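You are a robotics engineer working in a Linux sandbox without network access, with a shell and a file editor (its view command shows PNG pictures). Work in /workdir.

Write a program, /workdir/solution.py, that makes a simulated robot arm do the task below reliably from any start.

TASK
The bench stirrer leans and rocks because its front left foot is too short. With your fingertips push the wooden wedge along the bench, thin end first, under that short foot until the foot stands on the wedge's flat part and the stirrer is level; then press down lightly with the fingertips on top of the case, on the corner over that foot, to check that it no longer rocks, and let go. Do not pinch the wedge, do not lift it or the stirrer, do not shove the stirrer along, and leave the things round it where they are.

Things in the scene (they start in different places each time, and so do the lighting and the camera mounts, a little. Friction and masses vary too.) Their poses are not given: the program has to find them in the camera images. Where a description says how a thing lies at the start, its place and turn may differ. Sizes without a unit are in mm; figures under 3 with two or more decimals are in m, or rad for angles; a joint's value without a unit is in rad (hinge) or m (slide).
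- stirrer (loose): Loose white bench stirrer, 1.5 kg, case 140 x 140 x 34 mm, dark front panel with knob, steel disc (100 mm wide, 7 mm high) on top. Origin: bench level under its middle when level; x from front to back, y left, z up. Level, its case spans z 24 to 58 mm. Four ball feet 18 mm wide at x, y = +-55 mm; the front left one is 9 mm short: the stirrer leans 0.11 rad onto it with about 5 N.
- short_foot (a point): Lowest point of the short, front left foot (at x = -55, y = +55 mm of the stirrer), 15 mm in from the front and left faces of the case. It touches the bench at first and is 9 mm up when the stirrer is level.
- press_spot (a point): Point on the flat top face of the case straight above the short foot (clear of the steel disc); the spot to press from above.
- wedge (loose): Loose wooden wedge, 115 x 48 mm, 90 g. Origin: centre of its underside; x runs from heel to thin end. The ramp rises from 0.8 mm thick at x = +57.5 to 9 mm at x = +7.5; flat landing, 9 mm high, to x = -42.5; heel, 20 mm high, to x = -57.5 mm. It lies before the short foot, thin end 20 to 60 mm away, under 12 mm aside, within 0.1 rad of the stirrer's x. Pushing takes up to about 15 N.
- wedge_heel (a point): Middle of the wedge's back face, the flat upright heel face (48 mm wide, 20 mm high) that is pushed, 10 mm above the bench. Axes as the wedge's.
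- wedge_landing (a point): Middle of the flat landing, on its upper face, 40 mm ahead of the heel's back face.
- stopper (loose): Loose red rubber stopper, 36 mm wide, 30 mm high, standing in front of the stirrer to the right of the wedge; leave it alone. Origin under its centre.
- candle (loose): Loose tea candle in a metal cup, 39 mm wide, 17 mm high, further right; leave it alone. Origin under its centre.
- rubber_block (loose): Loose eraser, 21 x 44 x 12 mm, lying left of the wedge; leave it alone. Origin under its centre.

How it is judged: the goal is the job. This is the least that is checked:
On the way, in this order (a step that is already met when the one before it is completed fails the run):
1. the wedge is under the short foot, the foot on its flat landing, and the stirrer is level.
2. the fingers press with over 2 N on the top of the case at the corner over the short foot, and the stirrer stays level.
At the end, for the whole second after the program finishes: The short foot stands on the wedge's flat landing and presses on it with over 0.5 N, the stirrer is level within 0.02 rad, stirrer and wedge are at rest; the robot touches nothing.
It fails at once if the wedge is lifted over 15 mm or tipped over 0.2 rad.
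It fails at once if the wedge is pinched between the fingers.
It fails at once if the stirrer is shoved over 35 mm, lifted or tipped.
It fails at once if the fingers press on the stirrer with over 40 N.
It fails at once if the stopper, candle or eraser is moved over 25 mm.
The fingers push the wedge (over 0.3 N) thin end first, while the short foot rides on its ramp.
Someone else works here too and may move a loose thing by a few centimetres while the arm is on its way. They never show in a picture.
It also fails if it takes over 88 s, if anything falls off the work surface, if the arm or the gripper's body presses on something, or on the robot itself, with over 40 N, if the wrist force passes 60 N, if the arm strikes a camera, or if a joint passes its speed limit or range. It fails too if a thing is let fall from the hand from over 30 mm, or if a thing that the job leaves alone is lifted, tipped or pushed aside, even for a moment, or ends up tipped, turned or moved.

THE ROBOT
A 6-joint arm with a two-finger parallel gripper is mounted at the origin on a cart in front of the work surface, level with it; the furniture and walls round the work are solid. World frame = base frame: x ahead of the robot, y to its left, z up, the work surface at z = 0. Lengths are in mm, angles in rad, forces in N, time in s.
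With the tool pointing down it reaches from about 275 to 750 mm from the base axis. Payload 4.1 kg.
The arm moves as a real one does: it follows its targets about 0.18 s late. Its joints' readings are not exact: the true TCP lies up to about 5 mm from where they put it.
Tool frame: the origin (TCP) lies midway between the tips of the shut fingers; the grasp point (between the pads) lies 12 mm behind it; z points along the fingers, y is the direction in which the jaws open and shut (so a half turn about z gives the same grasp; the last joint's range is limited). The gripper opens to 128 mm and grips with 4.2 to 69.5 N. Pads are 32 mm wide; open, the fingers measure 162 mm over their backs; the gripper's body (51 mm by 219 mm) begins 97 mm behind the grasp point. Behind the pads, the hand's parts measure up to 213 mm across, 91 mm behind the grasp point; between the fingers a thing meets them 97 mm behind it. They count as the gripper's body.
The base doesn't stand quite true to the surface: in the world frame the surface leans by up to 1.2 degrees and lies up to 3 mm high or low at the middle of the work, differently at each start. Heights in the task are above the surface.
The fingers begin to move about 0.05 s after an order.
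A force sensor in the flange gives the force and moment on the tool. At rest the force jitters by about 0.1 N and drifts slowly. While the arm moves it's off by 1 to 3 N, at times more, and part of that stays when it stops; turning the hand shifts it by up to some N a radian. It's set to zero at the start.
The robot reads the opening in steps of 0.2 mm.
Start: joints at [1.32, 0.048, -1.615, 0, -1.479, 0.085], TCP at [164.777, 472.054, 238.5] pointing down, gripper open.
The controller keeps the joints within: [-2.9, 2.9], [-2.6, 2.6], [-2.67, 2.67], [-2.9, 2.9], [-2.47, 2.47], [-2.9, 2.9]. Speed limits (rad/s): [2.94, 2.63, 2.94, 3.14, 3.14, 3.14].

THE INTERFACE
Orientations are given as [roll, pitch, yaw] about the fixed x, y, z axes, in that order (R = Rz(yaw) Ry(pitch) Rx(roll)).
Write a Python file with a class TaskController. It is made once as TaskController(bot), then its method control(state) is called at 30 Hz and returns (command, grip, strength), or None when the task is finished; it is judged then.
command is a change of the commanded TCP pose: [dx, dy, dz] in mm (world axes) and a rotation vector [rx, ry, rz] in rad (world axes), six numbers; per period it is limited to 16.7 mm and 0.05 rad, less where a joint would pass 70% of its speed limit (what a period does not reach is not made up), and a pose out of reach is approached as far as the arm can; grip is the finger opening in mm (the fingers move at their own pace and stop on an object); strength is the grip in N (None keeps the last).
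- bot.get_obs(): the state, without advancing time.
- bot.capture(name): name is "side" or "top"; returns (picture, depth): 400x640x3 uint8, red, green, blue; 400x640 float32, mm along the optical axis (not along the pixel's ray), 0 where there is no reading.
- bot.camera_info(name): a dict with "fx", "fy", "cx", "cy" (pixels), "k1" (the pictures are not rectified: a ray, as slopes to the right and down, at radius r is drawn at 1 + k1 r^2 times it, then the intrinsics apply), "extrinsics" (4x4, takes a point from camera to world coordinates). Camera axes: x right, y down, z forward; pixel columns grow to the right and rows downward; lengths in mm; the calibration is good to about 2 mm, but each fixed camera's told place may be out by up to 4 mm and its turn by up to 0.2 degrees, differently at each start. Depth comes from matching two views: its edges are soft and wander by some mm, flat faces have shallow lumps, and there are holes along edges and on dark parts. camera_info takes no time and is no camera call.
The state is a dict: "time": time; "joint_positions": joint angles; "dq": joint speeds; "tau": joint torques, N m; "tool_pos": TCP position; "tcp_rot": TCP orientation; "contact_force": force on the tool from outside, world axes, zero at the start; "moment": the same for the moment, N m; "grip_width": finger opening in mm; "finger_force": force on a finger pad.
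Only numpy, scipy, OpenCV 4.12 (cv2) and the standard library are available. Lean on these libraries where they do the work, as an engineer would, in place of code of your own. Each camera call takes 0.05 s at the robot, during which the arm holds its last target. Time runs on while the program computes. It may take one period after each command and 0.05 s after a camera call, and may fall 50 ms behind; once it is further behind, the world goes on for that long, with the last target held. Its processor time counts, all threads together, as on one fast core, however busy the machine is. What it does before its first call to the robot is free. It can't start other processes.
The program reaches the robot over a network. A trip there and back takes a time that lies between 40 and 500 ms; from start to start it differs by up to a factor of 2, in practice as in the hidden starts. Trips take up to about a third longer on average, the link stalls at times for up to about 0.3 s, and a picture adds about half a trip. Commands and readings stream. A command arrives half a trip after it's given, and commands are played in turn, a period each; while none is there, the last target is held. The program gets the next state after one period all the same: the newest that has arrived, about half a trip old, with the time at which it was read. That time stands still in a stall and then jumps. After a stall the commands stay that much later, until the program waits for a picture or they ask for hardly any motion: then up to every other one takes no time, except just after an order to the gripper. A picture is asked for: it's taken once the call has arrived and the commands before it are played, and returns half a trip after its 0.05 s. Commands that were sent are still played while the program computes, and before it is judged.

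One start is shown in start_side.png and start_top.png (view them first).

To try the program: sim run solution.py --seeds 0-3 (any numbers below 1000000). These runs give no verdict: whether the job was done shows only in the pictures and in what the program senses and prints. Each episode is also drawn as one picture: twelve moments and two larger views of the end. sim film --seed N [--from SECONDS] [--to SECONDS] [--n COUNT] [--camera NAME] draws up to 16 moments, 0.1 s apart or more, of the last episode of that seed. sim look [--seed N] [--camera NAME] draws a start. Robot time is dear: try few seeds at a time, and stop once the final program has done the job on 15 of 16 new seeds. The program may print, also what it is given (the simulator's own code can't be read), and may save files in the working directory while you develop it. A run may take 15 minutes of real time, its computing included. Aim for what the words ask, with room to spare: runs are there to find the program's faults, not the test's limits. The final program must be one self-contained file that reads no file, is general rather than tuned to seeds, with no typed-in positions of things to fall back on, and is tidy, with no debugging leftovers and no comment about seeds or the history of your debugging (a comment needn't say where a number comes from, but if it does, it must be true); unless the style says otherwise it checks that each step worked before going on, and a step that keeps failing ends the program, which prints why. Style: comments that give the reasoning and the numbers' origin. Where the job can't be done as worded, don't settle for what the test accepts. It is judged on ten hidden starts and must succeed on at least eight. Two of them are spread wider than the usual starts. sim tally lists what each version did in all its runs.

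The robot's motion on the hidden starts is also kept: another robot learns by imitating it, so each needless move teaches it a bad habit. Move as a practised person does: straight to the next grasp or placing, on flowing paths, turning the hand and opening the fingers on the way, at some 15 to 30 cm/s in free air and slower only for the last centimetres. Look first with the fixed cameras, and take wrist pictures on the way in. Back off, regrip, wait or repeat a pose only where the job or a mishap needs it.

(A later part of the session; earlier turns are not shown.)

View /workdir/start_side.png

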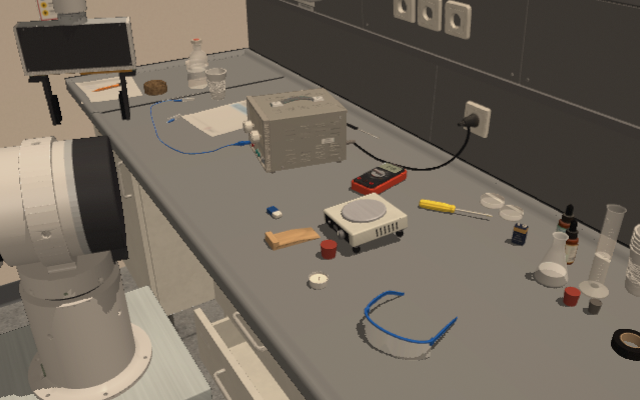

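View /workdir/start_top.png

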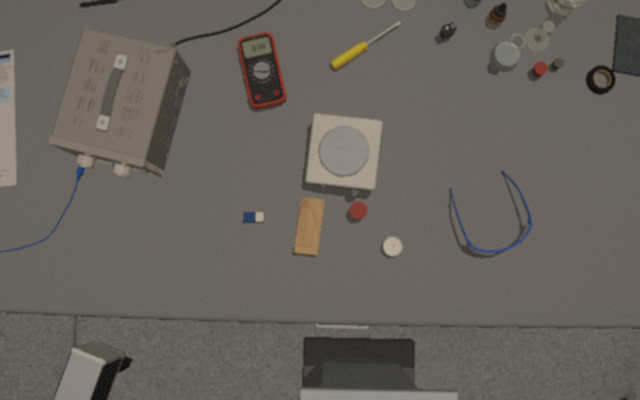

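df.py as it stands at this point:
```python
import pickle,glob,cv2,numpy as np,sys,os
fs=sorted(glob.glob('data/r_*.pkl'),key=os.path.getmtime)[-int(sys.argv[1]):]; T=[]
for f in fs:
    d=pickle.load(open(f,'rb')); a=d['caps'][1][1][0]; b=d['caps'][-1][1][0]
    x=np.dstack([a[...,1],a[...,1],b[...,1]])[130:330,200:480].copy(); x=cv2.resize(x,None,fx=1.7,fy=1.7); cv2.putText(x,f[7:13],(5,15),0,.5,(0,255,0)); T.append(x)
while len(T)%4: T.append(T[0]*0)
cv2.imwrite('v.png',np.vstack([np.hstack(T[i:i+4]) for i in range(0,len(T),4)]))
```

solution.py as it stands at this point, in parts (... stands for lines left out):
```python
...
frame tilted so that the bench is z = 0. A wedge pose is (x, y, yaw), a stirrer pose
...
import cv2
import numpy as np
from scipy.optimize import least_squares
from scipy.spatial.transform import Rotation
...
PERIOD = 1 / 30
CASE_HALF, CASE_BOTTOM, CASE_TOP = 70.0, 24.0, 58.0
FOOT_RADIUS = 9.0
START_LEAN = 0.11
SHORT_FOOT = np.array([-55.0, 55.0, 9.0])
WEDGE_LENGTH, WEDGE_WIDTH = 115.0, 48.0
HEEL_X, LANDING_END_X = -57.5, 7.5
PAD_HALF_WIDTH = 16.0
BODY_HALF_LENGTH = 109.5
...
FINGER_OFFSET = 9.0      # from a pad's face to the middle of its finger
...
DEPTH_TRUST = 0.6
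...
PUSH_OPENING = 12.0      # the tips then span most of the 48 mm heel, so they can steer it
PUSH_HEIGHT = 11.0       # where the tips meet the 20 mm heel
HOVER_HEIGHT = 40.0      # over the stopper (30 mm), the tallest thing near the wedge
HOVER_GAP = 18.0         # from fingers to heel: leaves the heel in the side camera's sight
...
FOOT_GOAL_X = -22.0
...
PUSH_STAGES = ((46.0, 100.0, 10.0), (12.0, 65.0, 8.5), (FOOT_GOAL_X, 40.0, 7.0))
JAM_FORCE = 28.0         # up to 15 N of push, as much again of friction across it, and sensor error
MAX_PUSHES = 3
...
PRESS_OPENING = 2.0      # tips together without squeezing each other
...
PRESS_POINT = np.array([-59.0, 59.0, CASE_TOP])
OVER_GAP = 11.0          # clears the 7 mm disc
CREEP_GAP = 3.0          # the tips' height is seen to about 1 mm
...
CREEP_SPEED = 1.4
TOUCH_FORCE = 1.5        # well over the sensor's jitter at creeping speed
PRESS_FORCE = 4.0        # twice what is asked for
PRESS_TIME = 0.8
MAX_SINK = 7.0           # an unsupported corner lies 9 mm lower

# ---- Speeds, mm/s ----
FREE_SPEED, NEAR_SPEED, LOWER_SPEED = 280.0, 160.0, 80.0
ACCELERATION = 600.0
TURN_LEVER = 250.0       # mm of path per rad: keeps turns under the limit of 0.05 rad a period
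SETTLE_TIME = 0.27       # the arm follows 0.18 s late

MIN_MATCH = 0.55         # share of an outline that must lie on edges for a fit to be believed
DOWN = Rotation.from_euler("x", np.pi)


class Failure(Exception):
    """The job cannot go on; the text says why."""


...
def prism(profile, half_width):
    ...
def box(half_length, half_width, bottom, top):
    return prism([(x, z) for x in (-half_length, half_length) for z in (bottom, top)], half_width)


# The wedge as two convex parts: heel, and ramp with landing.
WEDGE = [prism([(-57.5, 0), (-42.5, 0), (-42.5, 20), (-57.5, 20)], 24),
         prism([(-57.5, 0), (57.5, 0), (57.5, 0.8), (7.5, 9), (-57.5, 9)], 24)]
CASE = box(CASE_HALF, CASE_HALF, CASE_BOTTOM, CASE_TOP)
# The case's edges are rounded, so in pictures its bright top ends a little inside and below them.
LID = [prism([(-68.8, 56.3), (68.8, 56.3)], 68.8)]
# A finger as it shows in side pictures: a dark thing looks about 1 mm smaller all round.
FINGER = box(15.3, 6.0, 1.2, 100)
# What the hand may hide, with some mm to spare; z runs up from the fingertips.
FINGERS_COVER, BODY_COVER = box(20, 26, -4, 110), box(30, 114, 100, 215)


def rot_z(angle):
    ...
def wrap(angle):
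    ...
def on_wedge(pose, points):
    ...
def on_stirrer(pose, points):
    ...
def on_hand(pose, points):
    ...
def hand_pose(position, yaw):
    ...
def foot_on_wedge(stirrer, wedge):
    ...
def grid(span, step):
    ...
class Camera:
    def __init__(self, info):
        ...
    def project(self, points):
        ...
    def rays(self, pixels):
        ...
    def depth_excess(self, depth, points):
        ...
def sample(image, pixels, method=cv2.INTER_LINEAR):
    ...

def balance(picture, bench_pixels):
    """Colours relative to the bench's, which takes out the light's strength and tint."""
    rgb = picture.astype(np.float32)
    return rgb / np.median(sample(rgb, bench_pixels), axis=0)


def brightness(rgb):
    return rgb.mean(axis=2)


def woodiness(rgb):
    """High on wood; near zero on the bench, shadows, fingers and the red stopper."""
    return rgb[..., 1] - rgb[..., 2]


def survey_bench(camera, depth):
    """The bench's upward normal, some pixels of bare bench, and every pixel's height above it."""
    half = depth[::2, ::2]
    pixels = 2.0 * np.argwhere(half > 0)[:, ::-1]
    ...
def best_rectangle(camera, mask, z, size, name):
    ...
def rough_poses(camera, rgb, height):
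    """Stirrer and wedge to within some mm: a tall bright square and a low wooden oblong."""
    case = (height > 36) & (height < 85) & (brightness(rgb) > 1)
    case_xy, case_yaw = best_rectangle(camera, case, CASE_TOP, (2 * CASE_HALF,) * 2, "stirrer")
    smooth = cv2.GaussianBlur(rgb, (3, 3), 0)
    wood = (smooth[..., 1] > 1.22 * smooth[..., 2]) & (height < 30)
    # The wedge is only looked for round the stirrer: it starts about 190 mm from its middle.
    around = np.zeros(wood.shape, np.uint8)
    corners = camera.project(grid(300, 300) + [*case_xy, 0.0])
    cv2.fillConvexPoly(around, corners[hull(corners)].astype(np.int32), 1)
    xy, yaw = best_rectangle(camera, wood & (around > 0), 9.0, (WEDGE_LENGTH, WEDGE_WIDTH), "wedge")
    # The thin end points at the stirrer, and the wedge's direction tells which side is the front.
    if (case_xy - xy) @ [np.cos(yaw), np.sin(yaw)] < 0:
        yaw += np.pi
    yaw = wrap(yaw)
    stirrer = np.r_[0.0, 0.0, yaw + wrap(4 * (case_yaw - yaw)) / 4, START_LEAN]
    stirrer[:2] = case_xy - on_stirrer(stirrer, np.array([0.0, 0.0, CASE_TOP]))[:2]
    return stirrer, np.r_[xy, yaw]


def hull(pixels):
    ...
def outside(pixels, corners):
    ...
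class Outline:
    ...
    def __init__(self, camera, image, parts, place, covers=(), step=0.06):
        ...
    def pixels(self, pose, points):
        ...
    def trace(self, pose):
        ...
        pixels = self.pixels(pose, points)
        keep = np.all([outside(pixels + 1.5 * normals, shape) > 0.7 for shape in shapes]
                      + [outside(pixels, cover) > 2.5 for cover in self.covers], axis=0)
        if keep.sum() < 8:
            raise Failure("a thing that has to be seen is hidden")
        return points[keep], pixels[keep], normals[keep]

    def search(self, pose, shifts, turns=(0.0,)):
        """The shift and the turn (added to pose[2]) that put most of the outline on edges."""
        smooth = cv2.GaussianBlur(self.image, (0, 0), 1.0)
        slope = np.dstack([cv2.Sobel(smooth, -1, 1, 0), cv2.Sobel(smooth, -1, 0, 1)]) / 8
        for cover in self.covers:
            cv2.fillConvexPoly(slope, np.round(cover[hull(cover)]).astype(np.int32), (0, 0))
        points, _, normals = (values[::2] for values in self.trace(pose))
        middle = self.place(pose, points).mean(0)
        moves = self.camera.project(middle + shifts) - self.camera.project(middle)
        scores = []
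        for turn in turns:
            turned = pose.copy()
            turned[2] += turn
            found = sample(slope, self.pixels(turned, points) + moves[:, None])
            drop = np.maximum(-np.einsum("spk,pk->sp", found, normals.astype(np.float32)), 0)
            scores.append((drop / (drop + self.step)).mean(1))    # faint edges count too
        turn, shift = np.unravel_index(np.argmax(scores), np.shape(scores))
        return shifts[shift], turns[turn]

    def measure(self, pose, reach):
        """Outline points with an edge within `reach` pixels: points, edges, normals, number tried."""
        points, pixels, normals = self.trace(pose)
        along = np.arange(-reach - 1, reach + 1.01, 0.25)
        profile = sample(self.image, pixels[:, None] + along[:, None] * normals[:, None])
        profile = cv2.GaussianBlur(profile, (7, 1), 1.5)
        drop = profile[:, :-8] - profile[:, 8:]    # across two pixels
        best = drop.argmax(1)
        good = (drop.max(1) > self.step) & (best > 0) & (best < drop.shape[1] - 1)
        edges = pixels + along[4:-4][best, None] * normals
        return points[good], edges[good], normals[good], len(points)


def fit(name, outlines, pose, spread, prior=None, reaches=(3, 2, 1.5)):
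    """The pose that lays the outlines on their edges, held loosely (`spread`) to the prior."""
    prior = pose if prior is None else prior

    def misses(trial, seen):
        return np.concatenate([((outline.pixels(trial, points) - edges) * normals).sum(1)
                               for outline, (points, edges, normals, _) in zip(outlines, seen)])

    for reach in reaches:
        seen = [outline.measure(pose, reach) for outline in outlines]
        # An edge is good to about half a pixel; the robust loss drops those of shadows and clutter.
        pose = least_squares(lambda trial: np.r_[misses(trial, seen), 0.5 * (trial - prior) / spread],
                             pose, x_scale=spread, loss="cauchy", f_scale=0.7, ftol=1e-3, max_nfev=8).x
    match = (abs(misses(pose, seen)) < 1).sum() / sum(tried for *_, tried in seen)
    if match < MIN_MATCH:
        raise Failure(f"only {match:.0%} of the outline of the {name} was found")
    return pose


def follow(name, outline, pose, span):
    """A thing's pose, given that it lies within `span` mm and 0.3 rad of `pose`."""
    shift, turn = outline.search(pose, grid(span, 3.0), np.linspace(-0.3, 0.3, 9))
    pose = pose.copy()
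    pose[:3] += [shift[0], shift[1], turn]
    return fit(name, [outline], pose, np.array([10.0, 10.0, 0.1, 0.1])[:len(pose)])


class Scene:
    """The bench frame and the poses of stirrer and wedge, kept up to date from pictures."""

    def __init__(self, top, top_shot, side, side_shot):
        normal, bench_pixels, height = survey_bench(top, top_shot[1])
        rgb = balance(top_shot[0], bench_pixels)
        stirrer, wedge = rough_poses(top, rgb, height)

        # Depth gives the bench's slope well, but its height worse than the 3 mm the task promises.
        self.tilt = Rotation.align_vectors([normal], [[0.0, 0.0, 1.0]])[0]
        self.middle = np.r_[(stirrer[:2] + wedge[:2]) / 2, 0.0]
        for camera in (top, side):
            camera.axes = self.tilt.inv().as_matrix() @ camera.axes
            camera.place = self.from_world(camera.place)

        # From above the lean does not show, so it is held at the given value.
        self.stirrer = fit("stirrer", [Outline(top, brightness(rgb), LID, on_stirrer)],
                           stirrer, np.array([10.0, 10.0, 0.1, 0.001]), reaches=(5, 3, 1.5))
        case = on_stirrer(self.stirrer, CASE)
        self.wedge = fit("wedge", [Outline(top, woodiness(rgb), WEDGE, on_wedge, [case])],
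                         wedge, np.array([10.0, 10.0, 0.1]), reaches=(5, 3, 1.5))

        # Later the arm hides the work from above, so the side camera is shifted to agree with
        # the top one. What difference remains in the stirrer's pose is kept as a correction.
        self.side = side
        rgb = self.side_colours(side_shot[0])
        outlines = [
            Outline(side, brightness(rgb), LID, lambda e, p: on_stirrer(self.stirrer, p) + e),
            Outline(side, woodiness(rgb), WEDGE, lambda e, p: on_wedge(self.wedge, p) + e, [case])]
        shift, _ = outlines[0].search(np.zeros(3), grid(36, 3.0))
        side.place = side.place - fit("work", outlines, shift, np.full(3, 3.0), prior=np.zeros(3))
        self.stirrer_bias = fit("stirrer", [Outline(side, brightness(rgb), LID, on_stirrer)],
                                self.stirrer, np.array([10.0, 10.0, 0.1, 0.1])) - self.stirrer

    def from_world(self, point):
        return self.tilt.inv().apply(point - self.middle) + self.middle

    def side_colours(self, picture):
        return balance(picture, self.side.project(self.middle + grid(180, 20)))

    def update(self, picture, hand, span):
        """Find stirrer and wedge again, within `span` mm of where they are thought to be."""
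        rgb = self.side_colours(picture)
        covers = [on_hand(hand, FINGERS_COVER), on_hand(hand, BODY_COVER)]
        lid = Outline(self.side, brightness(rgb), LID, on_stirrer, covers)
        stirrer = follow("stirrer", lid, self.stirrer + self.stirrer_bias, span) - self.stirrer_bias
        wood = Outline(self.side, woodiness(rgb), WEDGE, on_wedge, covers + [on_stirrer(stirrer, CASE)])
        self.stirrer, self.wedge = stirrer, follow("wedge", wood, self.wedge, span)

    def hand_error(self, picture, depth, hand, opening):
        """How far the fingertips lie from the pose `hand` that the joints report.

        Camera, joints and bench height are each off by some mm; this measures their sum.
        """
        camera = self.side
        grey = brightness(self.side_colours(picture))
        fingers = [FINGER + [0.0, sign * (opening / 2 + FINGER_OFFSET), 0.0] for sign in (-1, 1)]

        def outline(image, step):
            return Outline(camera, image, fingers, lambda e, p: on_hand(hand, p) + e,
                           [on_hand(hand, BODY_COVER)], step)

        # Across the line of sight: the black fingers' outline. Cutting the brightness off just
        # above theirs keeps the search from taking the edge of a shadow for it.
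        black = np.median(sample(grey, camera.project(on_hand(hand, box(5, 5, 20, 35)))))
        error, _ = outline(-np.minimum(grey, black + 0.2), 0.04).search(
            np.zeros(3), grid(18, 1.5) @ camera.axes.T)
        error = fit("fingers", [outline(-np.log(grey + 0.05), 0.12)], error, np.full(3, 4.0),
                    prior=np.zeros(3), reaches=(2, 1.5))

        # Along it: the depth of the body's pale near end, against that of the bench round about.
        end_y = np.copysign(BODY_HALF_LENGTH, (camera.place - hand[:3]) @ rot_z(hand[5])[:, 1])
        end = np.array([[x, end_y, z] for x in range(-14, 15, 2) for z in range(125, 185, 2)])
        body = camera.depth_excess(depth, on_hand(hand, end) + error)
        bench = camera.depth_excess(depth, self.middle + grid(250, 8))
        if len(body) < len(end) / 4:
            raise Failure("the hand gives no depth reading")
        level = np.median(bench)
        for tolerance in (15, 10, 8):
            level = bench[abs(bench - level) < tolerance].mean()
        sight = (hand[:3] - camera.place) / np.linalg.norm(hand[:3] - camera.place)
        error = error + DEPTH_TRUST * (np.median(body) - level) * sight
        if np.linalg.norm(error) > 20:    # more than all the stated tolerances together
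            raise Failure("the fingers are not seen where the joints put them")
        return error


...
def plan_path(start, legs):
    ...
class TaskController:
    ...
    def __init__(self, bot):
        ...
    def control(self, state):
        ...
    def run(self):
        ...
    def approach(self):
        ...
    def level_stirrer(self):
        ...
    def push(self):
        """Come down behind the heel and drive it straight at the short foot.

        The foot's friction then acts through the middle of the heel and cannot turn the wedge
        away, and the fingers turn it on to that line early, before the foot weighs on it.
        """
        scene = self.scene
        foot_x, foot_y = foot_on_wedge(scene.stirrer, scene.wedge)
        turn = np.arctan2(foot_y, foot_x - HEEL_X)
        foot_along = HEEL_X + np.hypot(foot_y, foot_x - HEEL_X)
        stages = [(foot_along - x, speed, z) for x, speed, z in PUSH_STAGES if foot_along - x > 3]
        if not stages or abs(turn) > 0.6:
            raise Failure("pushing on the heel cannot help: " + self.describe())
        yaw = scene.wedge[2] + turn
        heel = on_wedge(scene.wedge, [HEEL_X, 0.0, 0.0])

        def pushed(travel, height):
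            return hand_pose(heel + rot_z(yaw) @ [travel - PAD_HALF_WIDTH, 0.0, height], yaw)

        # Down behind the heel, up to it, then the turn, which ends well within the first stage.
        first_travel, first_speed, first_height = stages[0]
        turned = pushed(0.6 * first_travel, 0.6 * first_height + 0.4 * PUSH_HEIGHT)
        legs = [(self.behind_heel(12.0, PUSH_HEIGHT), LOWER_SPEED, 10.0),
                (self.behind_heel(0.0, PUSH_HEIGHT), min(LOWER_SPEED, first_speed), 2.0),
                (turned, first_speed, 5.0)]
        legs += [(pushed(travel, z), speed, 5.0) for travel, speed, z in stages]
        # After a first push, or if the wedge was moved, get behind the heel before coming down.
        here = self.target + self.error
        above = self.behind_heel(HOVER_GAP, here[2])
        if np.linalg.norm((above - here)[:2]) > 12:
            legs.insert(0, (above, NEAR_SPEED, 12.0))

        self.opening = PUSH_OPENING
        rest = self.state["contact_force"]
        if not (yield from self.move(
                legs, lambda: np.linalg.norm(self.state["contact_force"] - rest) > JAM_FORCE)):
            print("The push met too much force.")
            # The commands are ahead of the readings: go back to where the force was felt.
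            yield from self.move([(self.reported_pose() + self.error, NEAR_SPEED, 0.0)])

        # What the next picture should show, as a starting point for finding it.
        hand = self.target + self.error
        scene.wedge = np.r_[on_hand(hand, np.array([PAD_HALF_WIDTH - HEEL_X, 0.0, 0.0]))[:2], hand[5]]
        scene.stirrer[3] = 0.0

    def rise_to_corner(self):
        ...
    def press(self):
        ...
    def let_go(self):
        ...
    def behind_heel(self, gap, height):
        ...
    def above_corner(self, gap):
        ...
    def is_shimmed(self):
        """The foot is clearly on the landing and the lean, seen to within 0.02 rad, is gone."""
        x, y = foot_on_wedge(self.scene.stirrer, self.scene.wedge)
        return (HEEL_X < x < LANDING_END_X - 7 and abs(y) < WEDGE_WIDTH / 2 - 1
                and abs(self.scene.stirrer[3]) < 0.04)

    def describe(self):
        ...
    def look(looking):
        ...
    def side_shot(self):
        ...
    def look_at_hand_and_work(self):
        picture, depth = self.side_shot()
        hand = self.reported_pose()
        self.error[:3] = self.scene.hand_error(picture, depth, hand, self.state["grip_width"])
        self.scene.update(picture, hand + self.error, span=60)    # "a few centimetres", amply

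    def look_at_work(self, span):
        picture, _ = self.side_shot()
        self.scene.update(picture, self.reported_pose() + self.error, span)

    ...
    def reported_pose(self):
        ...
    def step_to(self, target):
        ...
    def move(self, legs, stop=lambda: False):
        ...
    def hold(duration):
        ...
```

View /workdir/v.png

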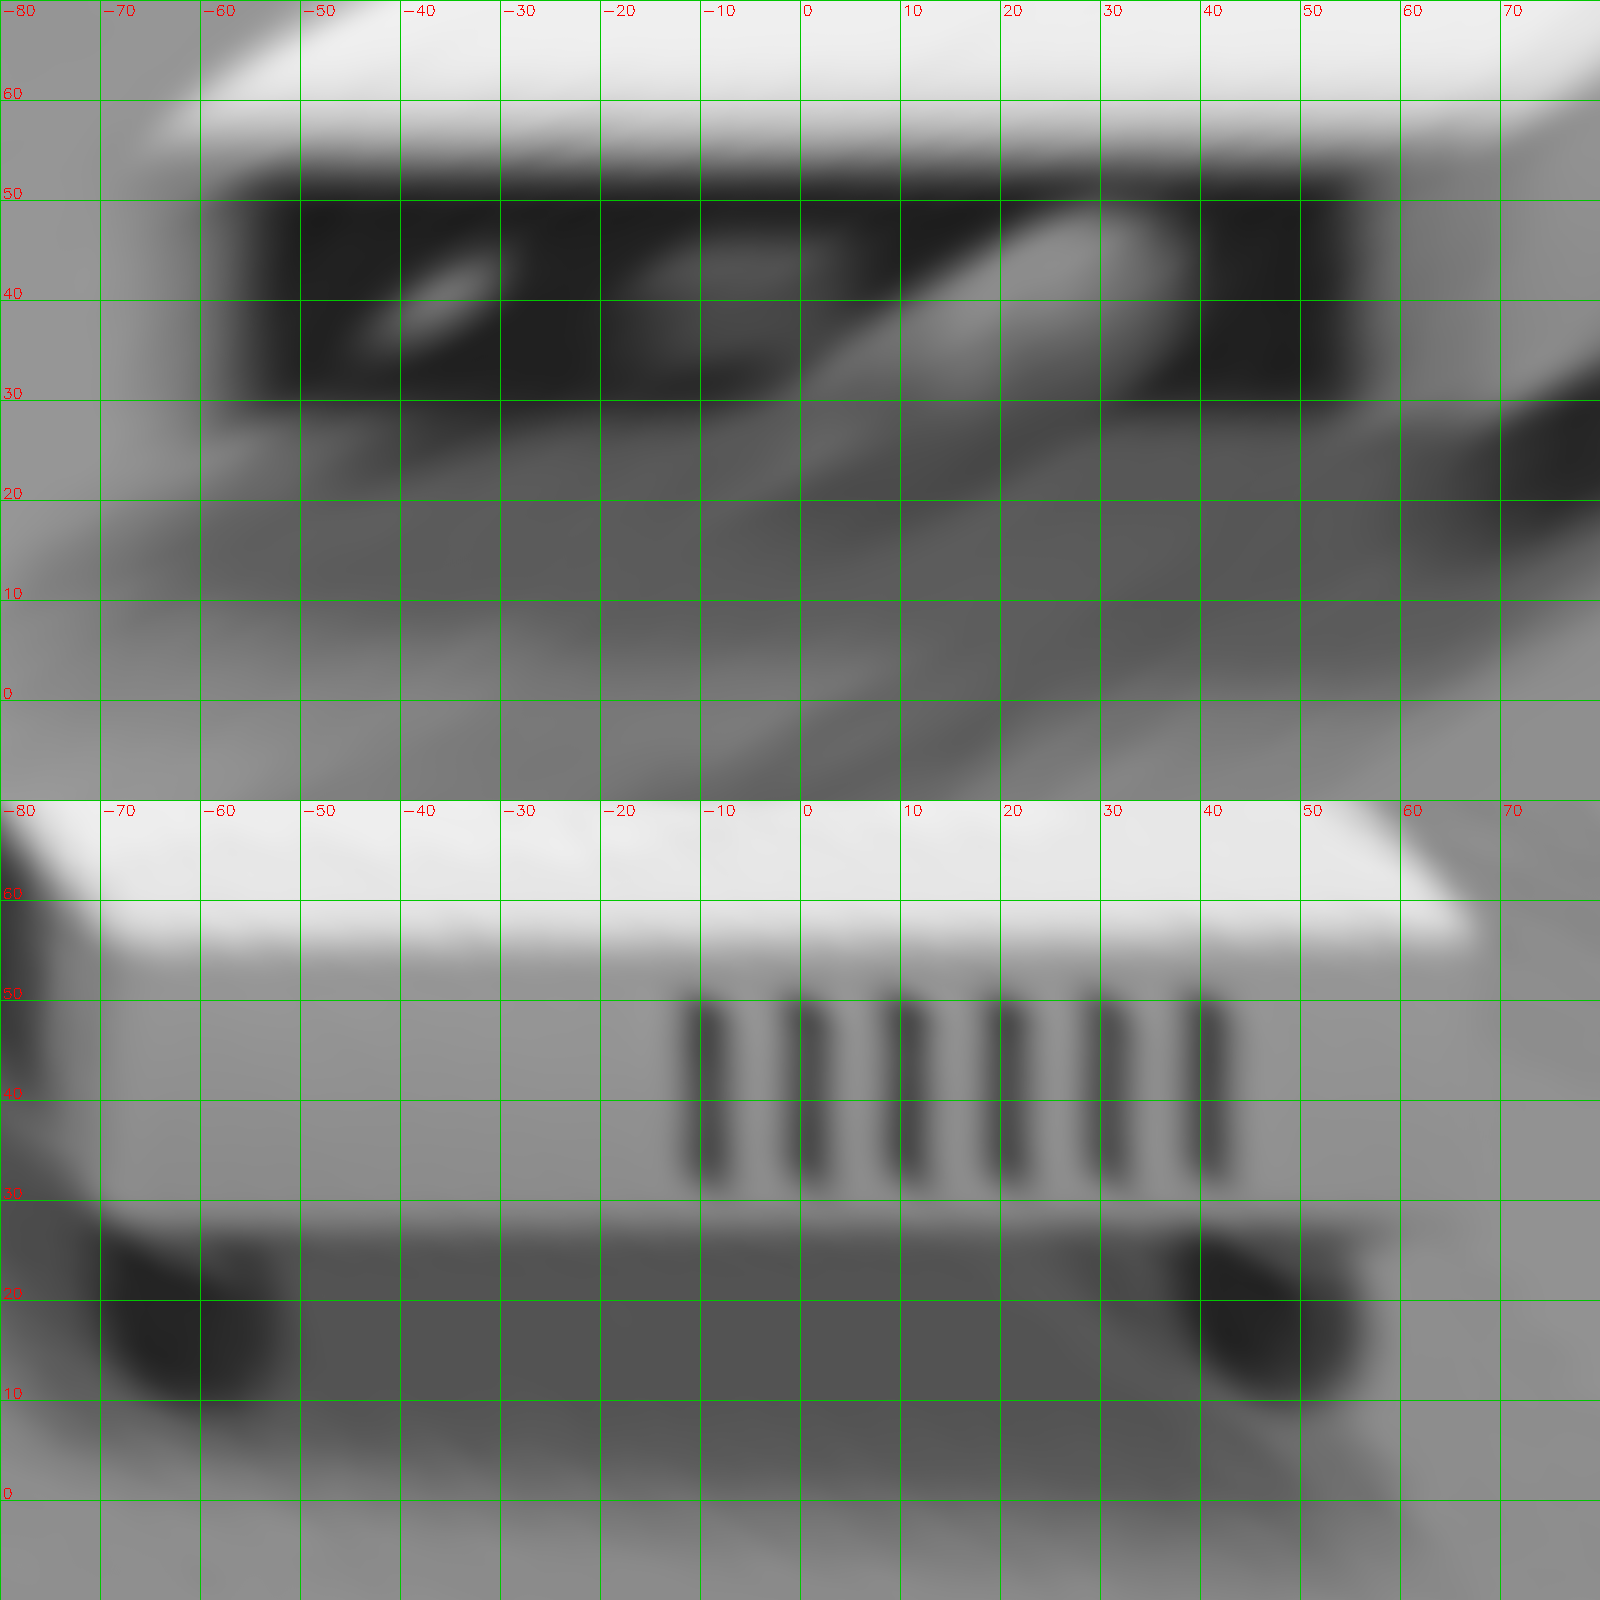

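```bash
cd /workdir; cp solution.py sol_v16.py; python3 - <<'E'
s=open('solution.py').read()
def rep(a,b):
    global s
    assert s.count(a)==1,a
    s=s.replace(a,b)
rep("""# The case's edges are rounded, so in pictures its bright top ends a little inside and below them.
LID = [prism([(-68.8, 56.3), (68.8, 56.3)], 68.8)]
""","""# Measured in pictures: the case's outline, which its rounded edges make a little smaller, and its
# dark marks (front panel, six slits in the right side). A shadow can leave the case as grey as
# the bench, but the marks always show.
SHELL = [box(68.8, 68.8, 25.8, 56.6)]
MARKS = [prism([(-70, 28.8), (-70, 53.2)], 56.0)] + [
    box(2.0, 0.0, 31, 51) + [x, -70.0, 0.0] for x in np.arange(-9.5, 41, 10)]
""")
rep("""def brightness(rgb):
    return rgb.mean(axis=2)
""","""def brightness(rgb):
    return rgb.mean(axis=2)


def lightness(rgb):
    \"\"\"Logarithmic brightness, in which an edge is as strong in the shade as in the light.\"\"\"
    return np.log(brightness(rgb) + 0.05)
""")
rep("""a tall bright square and a low wooden oblong.\"\"\"
    case = (height > 36) & (height < 85) & (brightness(rgb) > 1)""","""a tall pale square and a low wooden oblong.\"\"\"
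    case = (height > 36) & (height < 85) & (brightness(rgb) > 0.6)""")
a=s.index("    def search(self"); b=s.index("    def measure(self")
s=s[:a]+'''    def scores(self, poses, shifts):
        """For each of these similar poses and each shift, how much of the outline lies on edges."""
        smooth = cv2.GaussianBlur(self.image, (0, 0), 1.0)
        slope = np.dstack([cv2.Sobel(smooth, -1, 1, 0), cv2.Sobel(smooth, -1, 0, 1)]) / 8
        for cover in self.covers:
            cv2.fillConvexPoly(slope, np.round(cover[hull(cover)]).astype(np.int32), (0, 0))
        typical = np.mean(poses, axis=0)
        points, _, normals = (values[::2] for values in self.trace(typical))
        middle = self.place(typical, points).mean(0)
        moves = self.camera.project(middle + shifts) - self.camera.project(middle)
        scores = []
        for pose in poses:
            found = sample(slope, self.pixels(pose, points) + moves[:, None])
            drop = np.maximum(-np.einsum("spk,pk->sp", found, normals.astype(np.float32)), 0)
            scores.append((drop / (drop + self.step)).sum(1))    # faint edges count too
        return np.array(scores)

'''+s[b:]
rep("def fit(name,",'''def search(outlines, poses, shifts):
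    """The pose and the shift that put most of the outlines on edges."""
    scores = sum(outline.scores(poses, shifts) for outline in outlines)
    pose, shift = np.unravel_index(scores.argmax(), scores.shape)
    return poses[pose], shifts[shift]


def fit(name,''')
rep("reaches=(3, 2, 1.5)):","reaches=(2, 1.5, 1.5)):")
a=s.index("def follow("); b=s.index("class Scene")
s=s[:a]+'''def follow(name, outlines, guesses, span):
    """A thing's pose, given that it lies within `span` mm and 0.3 rad of one of the guesses."""
    size = len(guesses[0])
    turns = np.linspace(-0.3, 0.3, 13)[:, None] * np.eye(size)[2]
    pose, shift = search(outlines, np.vstack([guess + turns for guess in guesses]), grid(span, 3.0))
    pose[:2] += shift[:2]
    return fit(name, outlines, pose, POSE_SPREAD[:size])


def stirrer_outlines(camera, rgb, place, covers=()):
    """The stirrer seen from the side: a pale shell with dark marks."""
    light = lightness(rgb)
    return [Outline(camera, light, SHELL, place, covers, 0.1),
            Outline(camera, -light, MARKS, place, covers, 0.1)]


'''+s[b:]
rep("MIN_MATCH = 0.55         # share of an outline that must lie on edges for a fit to be believed\n","""# ---- Fitting outlines ----
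MIN_MATCH = 0.45         # share of an outline that must lie on edges for a fit to be believed
POSE_SPREAD = np.array([10.0, 10.0, 0.1, 0.1])    # how far a first guess at a pose may be out

""")
rep("[Outline(top, brightness(rgb), LID, on_stirrer)],\n                           stirrer, np.array([10.0, 10.0, 0.1, 0.001]),","[Outline(top, brightness(rgb), SHELL, on_stirrer)],\n                           stirrer, POSE_SPREAD * [1, 1, 1, 0.01],")
rep("wedge, np.array([10.0, 10.0, 0.1]), reaches","wedge, POSE_SPREAD[:3], reaches")
a=s.index("        outlines = [\n"); b=s.index("    def from_world")
s=s[:a]+'''        outlines = stirrer_outlines(side, rgb, lambda e, p: on_stirrer(self.stirrer, p) + e) + [
            Outline(side, woodiness(rgb), WEDGE, lambda e, p: on_wedge(self.wedge, p) + e, [case])]
        _, shift = search(outlines, np.zeros((1, 3)), grid(36, 2.0))
        side.place = side.place - fit("work", outlines, shift, np.full(3, 3.0), prior=np.zeros(3))
        self.stirrer_bias = fit("stirrer", stirrer_outlines(side, rgb, on_stirrer),
                                self.stirrer, POSE_SPREAD) - self.stirrer

'''+s[b:]
a=s.index("    def update(self"); b=s.index("    def hand_error")
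s=s[:a]+'''    def update(self, picture, hand, span, leans):
        """Find stirrer and wedge again, within `span` mm of where they are thought to be."""
        rgb = self.side_colours(picture)
        covers = [on_hand(hand, FINGERS_COVER), on_hand(hand, BODY_COVER)]
        guesses = [np.r_[self.stirrer[:3], lean] + self.stirrer_bias for lean in leans]
        outlines = stirrer_outlines(self.side, rgb, on_stirrer, covers)
        stirrer = follow("stirrer", outlines, guesses, span) - self.stirrer_bias
        covers.append(on_stirrer(stirrer, CASE))
        outlines = [Outline(self.side, woodiness(rgb), WEDGE, on_wedge, covers)]
        self.stirrer, self.wedge = stirrer, follow("wedge", outlines, [self.wedge], span)

'''+s[b:]
rep("        grey = brightness(self.side_colours(picture))\n","        rgb = self.side_colours(picture)\n        grey = brightness(rgb)\n")
rep("""        error, _ = outline(-np.minimum(grey, black + 0.2), 0.04).search(
            np.zeros(3), grid(18, 1.5) @ camera.axes.T)""","""        _, error = search([outline(-np.minimum(grey, black + 0.2), 0.04)],
                          np.zeros((1, 3)), grid(18, 1.5) @ camera.axes.T)""")
rep("""[outline(-np.log(grey + 0.05), 0.12)], error, np.full(3, 4.0),
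                    prior=np.zeros(3), reaches=(2, 1.5))""","""[outline(-lightness(rgb), 0.12)], error, np.full(3, 4.0),
                    prior=np.zeros(3))""")
rep("""        self.scene.update(picture, hand + self.error, span=60)    # "a few centimetres", amply""","""        # The span covers a move of "a few centimetres" amply.
        self.scene.update(picture, hand + self.error, span=60, leans=[START_LEAN])""")
rep("self.reported_pose() + self.error, span)","self.reported_pose() + self.error, span, leans=[0.0, START_LEAN])")
rep("        scene.stirrer[3] = 0.0\n","")
rep("# What the next picture should show, as a starting point for finding it.","# Where the wedge should now be, as a starting point for finding it in the next picture.")
open('solution.py','w').write(s)
E
cat > t13.py <<'E'
import pickle, numpy as np, glob, cv2, sys, time, types
src=open('solution.py').read().replace("    if match < MIN_MATCH:","    REC.append((name,match))\n    if match < MIN_MATCH:")
s=types.ModuleType('s'); s.REC=[]; exec(src,s.__dict__)
np.set_printoptions(precision=1,suppress=True,legacy='1.25',linewidth=200,sign=' ',floatmode='fixed')
rng=np.random.default_rng(0)
def shade(im,on):
    if not on: return im
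    n=cv2.GaussianBlur(rng.normal(size=(400,640)),(0,0),rng.uniform(8,30)); m=cv2.GaussianBlur((n>np.quantile(n,rng.uniform(.3,.7))).astype(float),(0,0),.6)
    return (im*(1-.45*m[...,None])).astype(np.uint8)
def run(d,on):
    c=d['caps']; sh=lambda k:(shade(c[k][1][0],on),c[k][1][1]); s.REC.clear(); o={}
    sc=s.Scene(s.Camera(d['info']['top']),sh(0),s.Camera(d['info']['side']),sh(1)); o['S0']=sc.stirrer; o['b']=sc.stirrer_bias
    T=s.TaskController.__new__(s.TaskController); T.scene=sc; T.state=c[2][2]; h=T.reported_pose(); p=sh(2)
    t=time.process_time(); err=np.r_[sc.hand_error(*p,h,12),0,0,0]; sc.update(p[0],h+err,60,[.11]); o.update(e=err[:3],S1=sc.stirrer,F1=s.foot_on_wedge(sc.stirrer,sc.wedge),t=time.process_time()-t)
    if len(c)>4:
        Z=[sc.from_world(l[0]['tool_pos'])[2] for l in d['log'] if l[0]['time']>c[-2][2]['time']]; o['z']=err[2]+min(Z)+.15-58
        sc.wedge=np.r_[s.on_stirrer(sc.stirrer,s.SHORT_FOOT+[22,0,0])[:2],sc.wedge[2]]
        for k in (-2,-1):
            T.state=c[k][2]; sc.update(sh(k)[0],T.reported_pose()+err,36,[0,.11]); o['S%d'%k]=sc.stirrer; o['F%d'%k]=s.foot_on_wedge(sc.stirrer,sc.wedge)
    o['m']=min(s.REC,key=lambda r:r[1]); return o
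K=[1,1,100,100]; W={}
for f in sorted(glob.glob('data/r_*.pkl')):
    d=pickle.load(open(f,'rb')); o=run(d,0)
    print(f[7:13],'bias',o['b']*K,'hover',(o['S1']-o['S0'])*K,*(['over',(o['S-2']-o['S0']*[1,1,1,0])*K,'fin',(o['S-1']-o['S-2'])*K,o['F-2'],'z %.1f'%o['z']] if 'z' in o else []),o['m'][0],'%.2f t%.2f'%(o['m'][1],o['t']))
    for i in range(int(sys.argv[1])):
        try: q=run(d,1)
        except s.Failure as e: print('    FAIL',e,[r[0][:3] for r in s.REC]); continue
        for k in o:
            if k[0] in 'SFe':
                e=abs(q[k]-o[k])*K[:len(o[k])] if k[0]=='S' else abs(q[k]-o[k]); W.setdefault(k,[]).append(e)
                if e.max()>4: print('    BIG',k,e,q['m'])
        W.setdefault('m',[]).append([-q['m'][1]*100])
for k in W: print(k,np.percentile(W[k],90,axis=0),np.max(W[k],0))
E
OMP_NUM_THREADS=1 python3 t13.py 8
```

```text
363824 bias [ 0.6 -0.6 -1.0  1.0] hover [ 0.1  0.0 -0.1 -0.0] over [ 3.5 -1.5 -3.8 -0.2] fin [-0.1 -0.0  0.0  0.0] [-14.3   0.4] z -0.5 stirrer 0.70 t0.25
372005 bias [-0.3 -0.4 -0.1  0.3] hover [-0.2 -0.2  0.3  0.3] over [ 3.6 -5.1 -6.4  2.5] fin [-0.0  0.0  0.1 -0.1] [-15.0  -2.8] z -50.2 stirrer 0.75 t0.25
372841 bias [-0.1  0.0  0.6  0.6] hover [-0.1 -0.0  0.0 -0.1] over [ 2.5 -2.0 -3.4  0.1] fin [-0.0  0.2  0.1 -0.3] [-17.3  -0.7] z -0.9 stirrer 0.78 t0.24
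    BIG F-1 [ 5.7  4.4] ('stirrer', 0.7457627118644068)
376965 bias [-0.4 -0.0  0.5 -0.0] hover [ 0.1  0.0 -0.0  0.0] over [ 2.8 -3.0 -4.5 -0.0] fin [ 0.0  0.2 -0.0 -0.2] [-16.1  -2.6] z -0.2 stirrer 0.84 t0.24
    FAIL the fingers are not seen where the joints put them ['sti', 'wed', 'wor', 'sti', 'fin']
378242 bias [-0.4 -0.1  0.7  0.1] hover [ 0.0 -0.1 -0.1  0.1] stirrer 0.80 t0.25
386103 bias [ 0.0 -0.1  0.3  0.7] hover [ 0.0  0.1  0.0 -0.0] over [ 2.6 -1.8 -3.6 -0.3] fin [-0.0 -0.1  0.0  0.2] [-18.0  -1.8] z -0.2 stirrer 0.82 t0.23
394152 bias [ 0.5 -0.3 -0.2  0.9] hover [ 0.1  0.0 -0.0 -0.0] over [ 3.6 -1.7 -4.5 -0.3] fin [ 0.0  0.0  0.1  0.0] [-18.7   1.9] z 0.7 stirrer 0.68 t0.22
399025 bias [-0.6  0.2  1.1 -0.4] hover [ 0.1  0.0 -0.1  0.0] over [ 3.0 -3.5 -5.2  0.3] fin [ 0.0  0.1  0.0 -0.1] [-15.6  -2.0] z -0.2 stirrer 0.80 t0.25
400654 bias [ 0.0 -0.2 -0.4  0.6] hover [ 0.1  0.1 -0.0  0.1] stirrer 0.74 t0.22
    BIG e [  1.0   1.3  13.9] ('stirrer', 0.700507614213198)
413794 bias [-0.2 -0.4  0.0  0.4] hover [ 0.0  0.1 -0.0 -0.0] over [ 3.3 -2.2 -4.9 -0.2] fin [-0.0  0.1  0.1 -0.1] [-15.6  -2.6] z -0.1 stirrer 0.79 t0.15
414186 bias [-0.4 -0.8 -0.1  0.5] hover [ 0.0  0.0 -0.0 -0.0] over [ 1.1 -0.6 -0.7 -0.0] fin [-0.0  0.0 -0.0 -0.1] [-20.8  -1.7] z -0.3 stirrer 0.80 t0.25
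417101 bias [-0.4 -0.1  0.7  0.1] hover [ 0.0  0.0 -0.0 -0.0] over [ 2.2 -1.7 -2.8 -0.3] fin [ 0.0  0.0 -0.0  0.1] [-17.6  -2.0] z 0.2 stirrer 0.86 t0.22
417221 bias [-0.3 -0.8 -0.1  0.2] hover [-0.0  0.0  0.0 -0.0] over [ 3.5 -1.5 -4.2  0.1] fin [ 0.3  0.3 -0.3  0.0] [-18.7  -1.2] z -50.3 stirrer 0.77 t0.25
425353 bias [-0.6 -0.8  0.2  0.2] hover [ 0.0  0.1 -0.0 -0.0] over [ 4.5 -1.0 -5.2 -0.2] fin [ 0.0  0.1  0.1 -0.0] [-13.3   1.8] z -0.4 stirrer 0.81 t0.25
427879 bias [-0.1  0.0  0.5  0.2] hover [-0.0 -0.0  0.0  0.0] over [ 1.7 -2.0 -2.9 -0.4] fin [-0.0 -0.0  0.0  0.0] [-17.6  -0.5] z 0.4 stirrer 0.79 t0.27
S0 [ 0.2  0.1  0.2  0.0] [ 0.7  0.2  0.4  0.0]
e [ 0.3  0.2  0.2] [  1.0   1.3  13.9]
S1 [ 0.2  0.2  0.3  0.2] [ 0.8  0.6  0.7  0.7]
F1 [ 0.5  0.5] [ 1.1  1.1]
S-2 [ 0.3  0.2  0.3  0.2] [ 0.8  0.4  0.7  0.8]
F-2 [ 0.5  0.4] [ 1.4  1.2]
S-1 [ 0.3  0.2  0.3  0.3] [ 0.8  0.5  0.6  0.8]
F-1 [ 0.5  0.4] [ 5.7  4.4]
m [-70.7] [-67.8]
```

```bash
cd /workdir; cat > t14.py <<'E'
import sys; sys.argv=['',0]
exec(open('t13.py').read().split("K=[1,1")[0])
D=[]
for f in sorted(glob.glob('data/r_*.pkl')):
    d=pickle.load(open(f,'rb')); c=d['caps']; sc=s.Scene(s.Camera(d['info']['top']),c[0][1],s.Camera(d['info']['side']),c[1][1])
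    T=s.TaskController.__new__(s.TaskController); T.scene=sc; T.state=c[2][2]; h=T.reported_pose(); D.append((sc,c[2][1],h,sc.hand_error(*c[2][1],h,12),[shade(c[2][1][0],1) for i in range(25)]))
old="[outline(-np.minimum(grey, black + 0.2), 0.04)]"
for new in (old,"[outline(-lightness(rgb), 0.12)]","[outline(-lightness(rgb), 0.05)]","[outline(-np.minimum(grey, black + 0.2), 0.04),outline(-lightness(rgb), 0.08)]"):
    m=types.ModuleType('m'); m.REC=[]; assert old in src; exec(src.replace(old,new),m.__dict__); bad=fail=0
    for sc,shot,h,e,ims in D:
        for im in [shot[0]]+ims:
            try:
                x=abs(m.Scene.hand_error(sc,im,shot[1],h,12)-e).max()
                if x>1.5: bad+=1; print('  ',round(x,1),m.REC[-1])
            except m.Failure as ex: fail+=1
    print(new,bad,fail,np.percentile([r[1] for r in m.REC],[1,5]))
E
OMP_NUM_THREADS=1 python3 t14.py
```

```text
   15.1 ('fingers', 0.8333333333333334)
[outline(-np.minimum(grey, black + 0.2), 0.04)] 1 4 [ 0.8  1.0]
[outline(-lightness(rgb), 0.12)] 0 0 [ 1.0  1.0]
[outline(-lightness(rgb), 0.05)] 0 0 [ 1.0  1.0]
[outline(-np.minimum(grey, black + 0.2), 0.04),outline(-lightness(rgb), 0.08)] 0 0 [ 1.0  1.0]
```

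```bash
cd /workdir; python3 - <<'E'
s=open('solution.py').read()
a=s.index("        rgb = self.side_colours(picture)\n        grey"); b=s.index("        # Along it: the depth")
s=s[:a]+'''
        # Across the line of sight: the black fingers' outline.
        fingers = [FINGER + [0.0, sign * (opening / 2 + FINGER_OFFSET), 0.0] for sign in (-1, 1)]
        outlines = [Outline(camera, -lightness(self.side_colours(picture)), fingers,
                            lambda e, p: on_hand(hand, p) + e, [on_hand(hand, BODY_COVER)], 0.1)]
        _, error = search(outlines, np.zeros((1, 3)), grid(18, 1.5) @ camera.axes.T)
        error = fit("fingers", outlines, error, np.full(3, 4.0), prior=np.zeros(3))

'''+s[b:]
s=s.replace('''"""The foot is clearly on the landing and the lean, seen to within 0.02 rad, is gone."""''','''"""The foot is clearly on the landing, and the case looks nearer level than leaning.

        That place alone makes it level. In deep shade the lean reads up to 0.03 rad out, so
        its test is loose; the press is the finer one.
        """''').replace("abs(self.scene.stirrer[3]) < 0.04)","abs(self.scene.stirrer[3]) < START_LEAN / 2)")
open('solution.py','w').write(s)
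E
OMP_NUM_THREADS=1 python3 t13.py 4 | grep -E "FAIL|BIG|^[SFem]"; for k in 202-203 205; do sim run solution.py --seeds $k | grep -v -E "drawn|printed"; done
```

```text
    BIG F-2 [ 6.5  2.3] ('stirrer', 0.7925311203319502)
S0 [ 0.2  0.1  0.2  0.0] [ 0.7  0.2  0.4  0.0]
e [ 0.5  0.3  0.3] [ 1.0  1.3  1.0]
S1 [ 0.2  0.1  0.2  0.2] [ 0.8  0.6  0.6  0.7]
F1 [ 0.5  0.6] [ 0.6  1.1]
S-2 [ 0.2  0.3  0.3  0.2] [ 0.8  0.7  0.5  0.6]
F-2 [ 0.4  0.4] [ 6.5  2.3]
S-1 [ 0.2  0.2  0.3  0.2] [ 0.8  0.6  0.5  0.7]
F-1 [ 0.4  0.4] [ 2.1  3.5]
m [-70.7] [-66.4]
seed 202: ran (16.02 s, 0.31 s of it while the program computed)
  peaks (forces smoothed over 0.04 s; joint_speed as a share of its limit): {'wrist_N': 10.82, 'joint_speed': 0.23}
    The corner bears 8.5 N at a height of 58.9 mm.
    Done: the foot is at x = -19.4, y = -2.0 mm of the wedge and the stirrer leans 0.001 rad
seed 203: ran (15.33 s, 0.24 s of it while the program computed)
  peaks (forces smoothed over 0.04 s; joint_speed as a share of its limit): {'wrist_N': 9.41, 'joint_speed': 0.2}
    The corner bears 7.5 N at a height of 59.0 mm.
    Done: the foot is at x = -16.8, y = -3.6 mm of the wedge and the stirrer leans 0.020 rad
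2 run
seed 205: ran (15.65 s, 0.29 s of it while the program computed)
  peaks (forces smoothed over 0.04 s; joint_speed as a share of its limit): {'wrist_N': 10.04, 'joint_speed': 0.21}
    The corner bears 8.7 N at a height of 58.2 mm.
    Done: the foot is at x = -17.9, y = -1.9 mm of the wedge and the stirrer leans -0.003 rad
1 run
```

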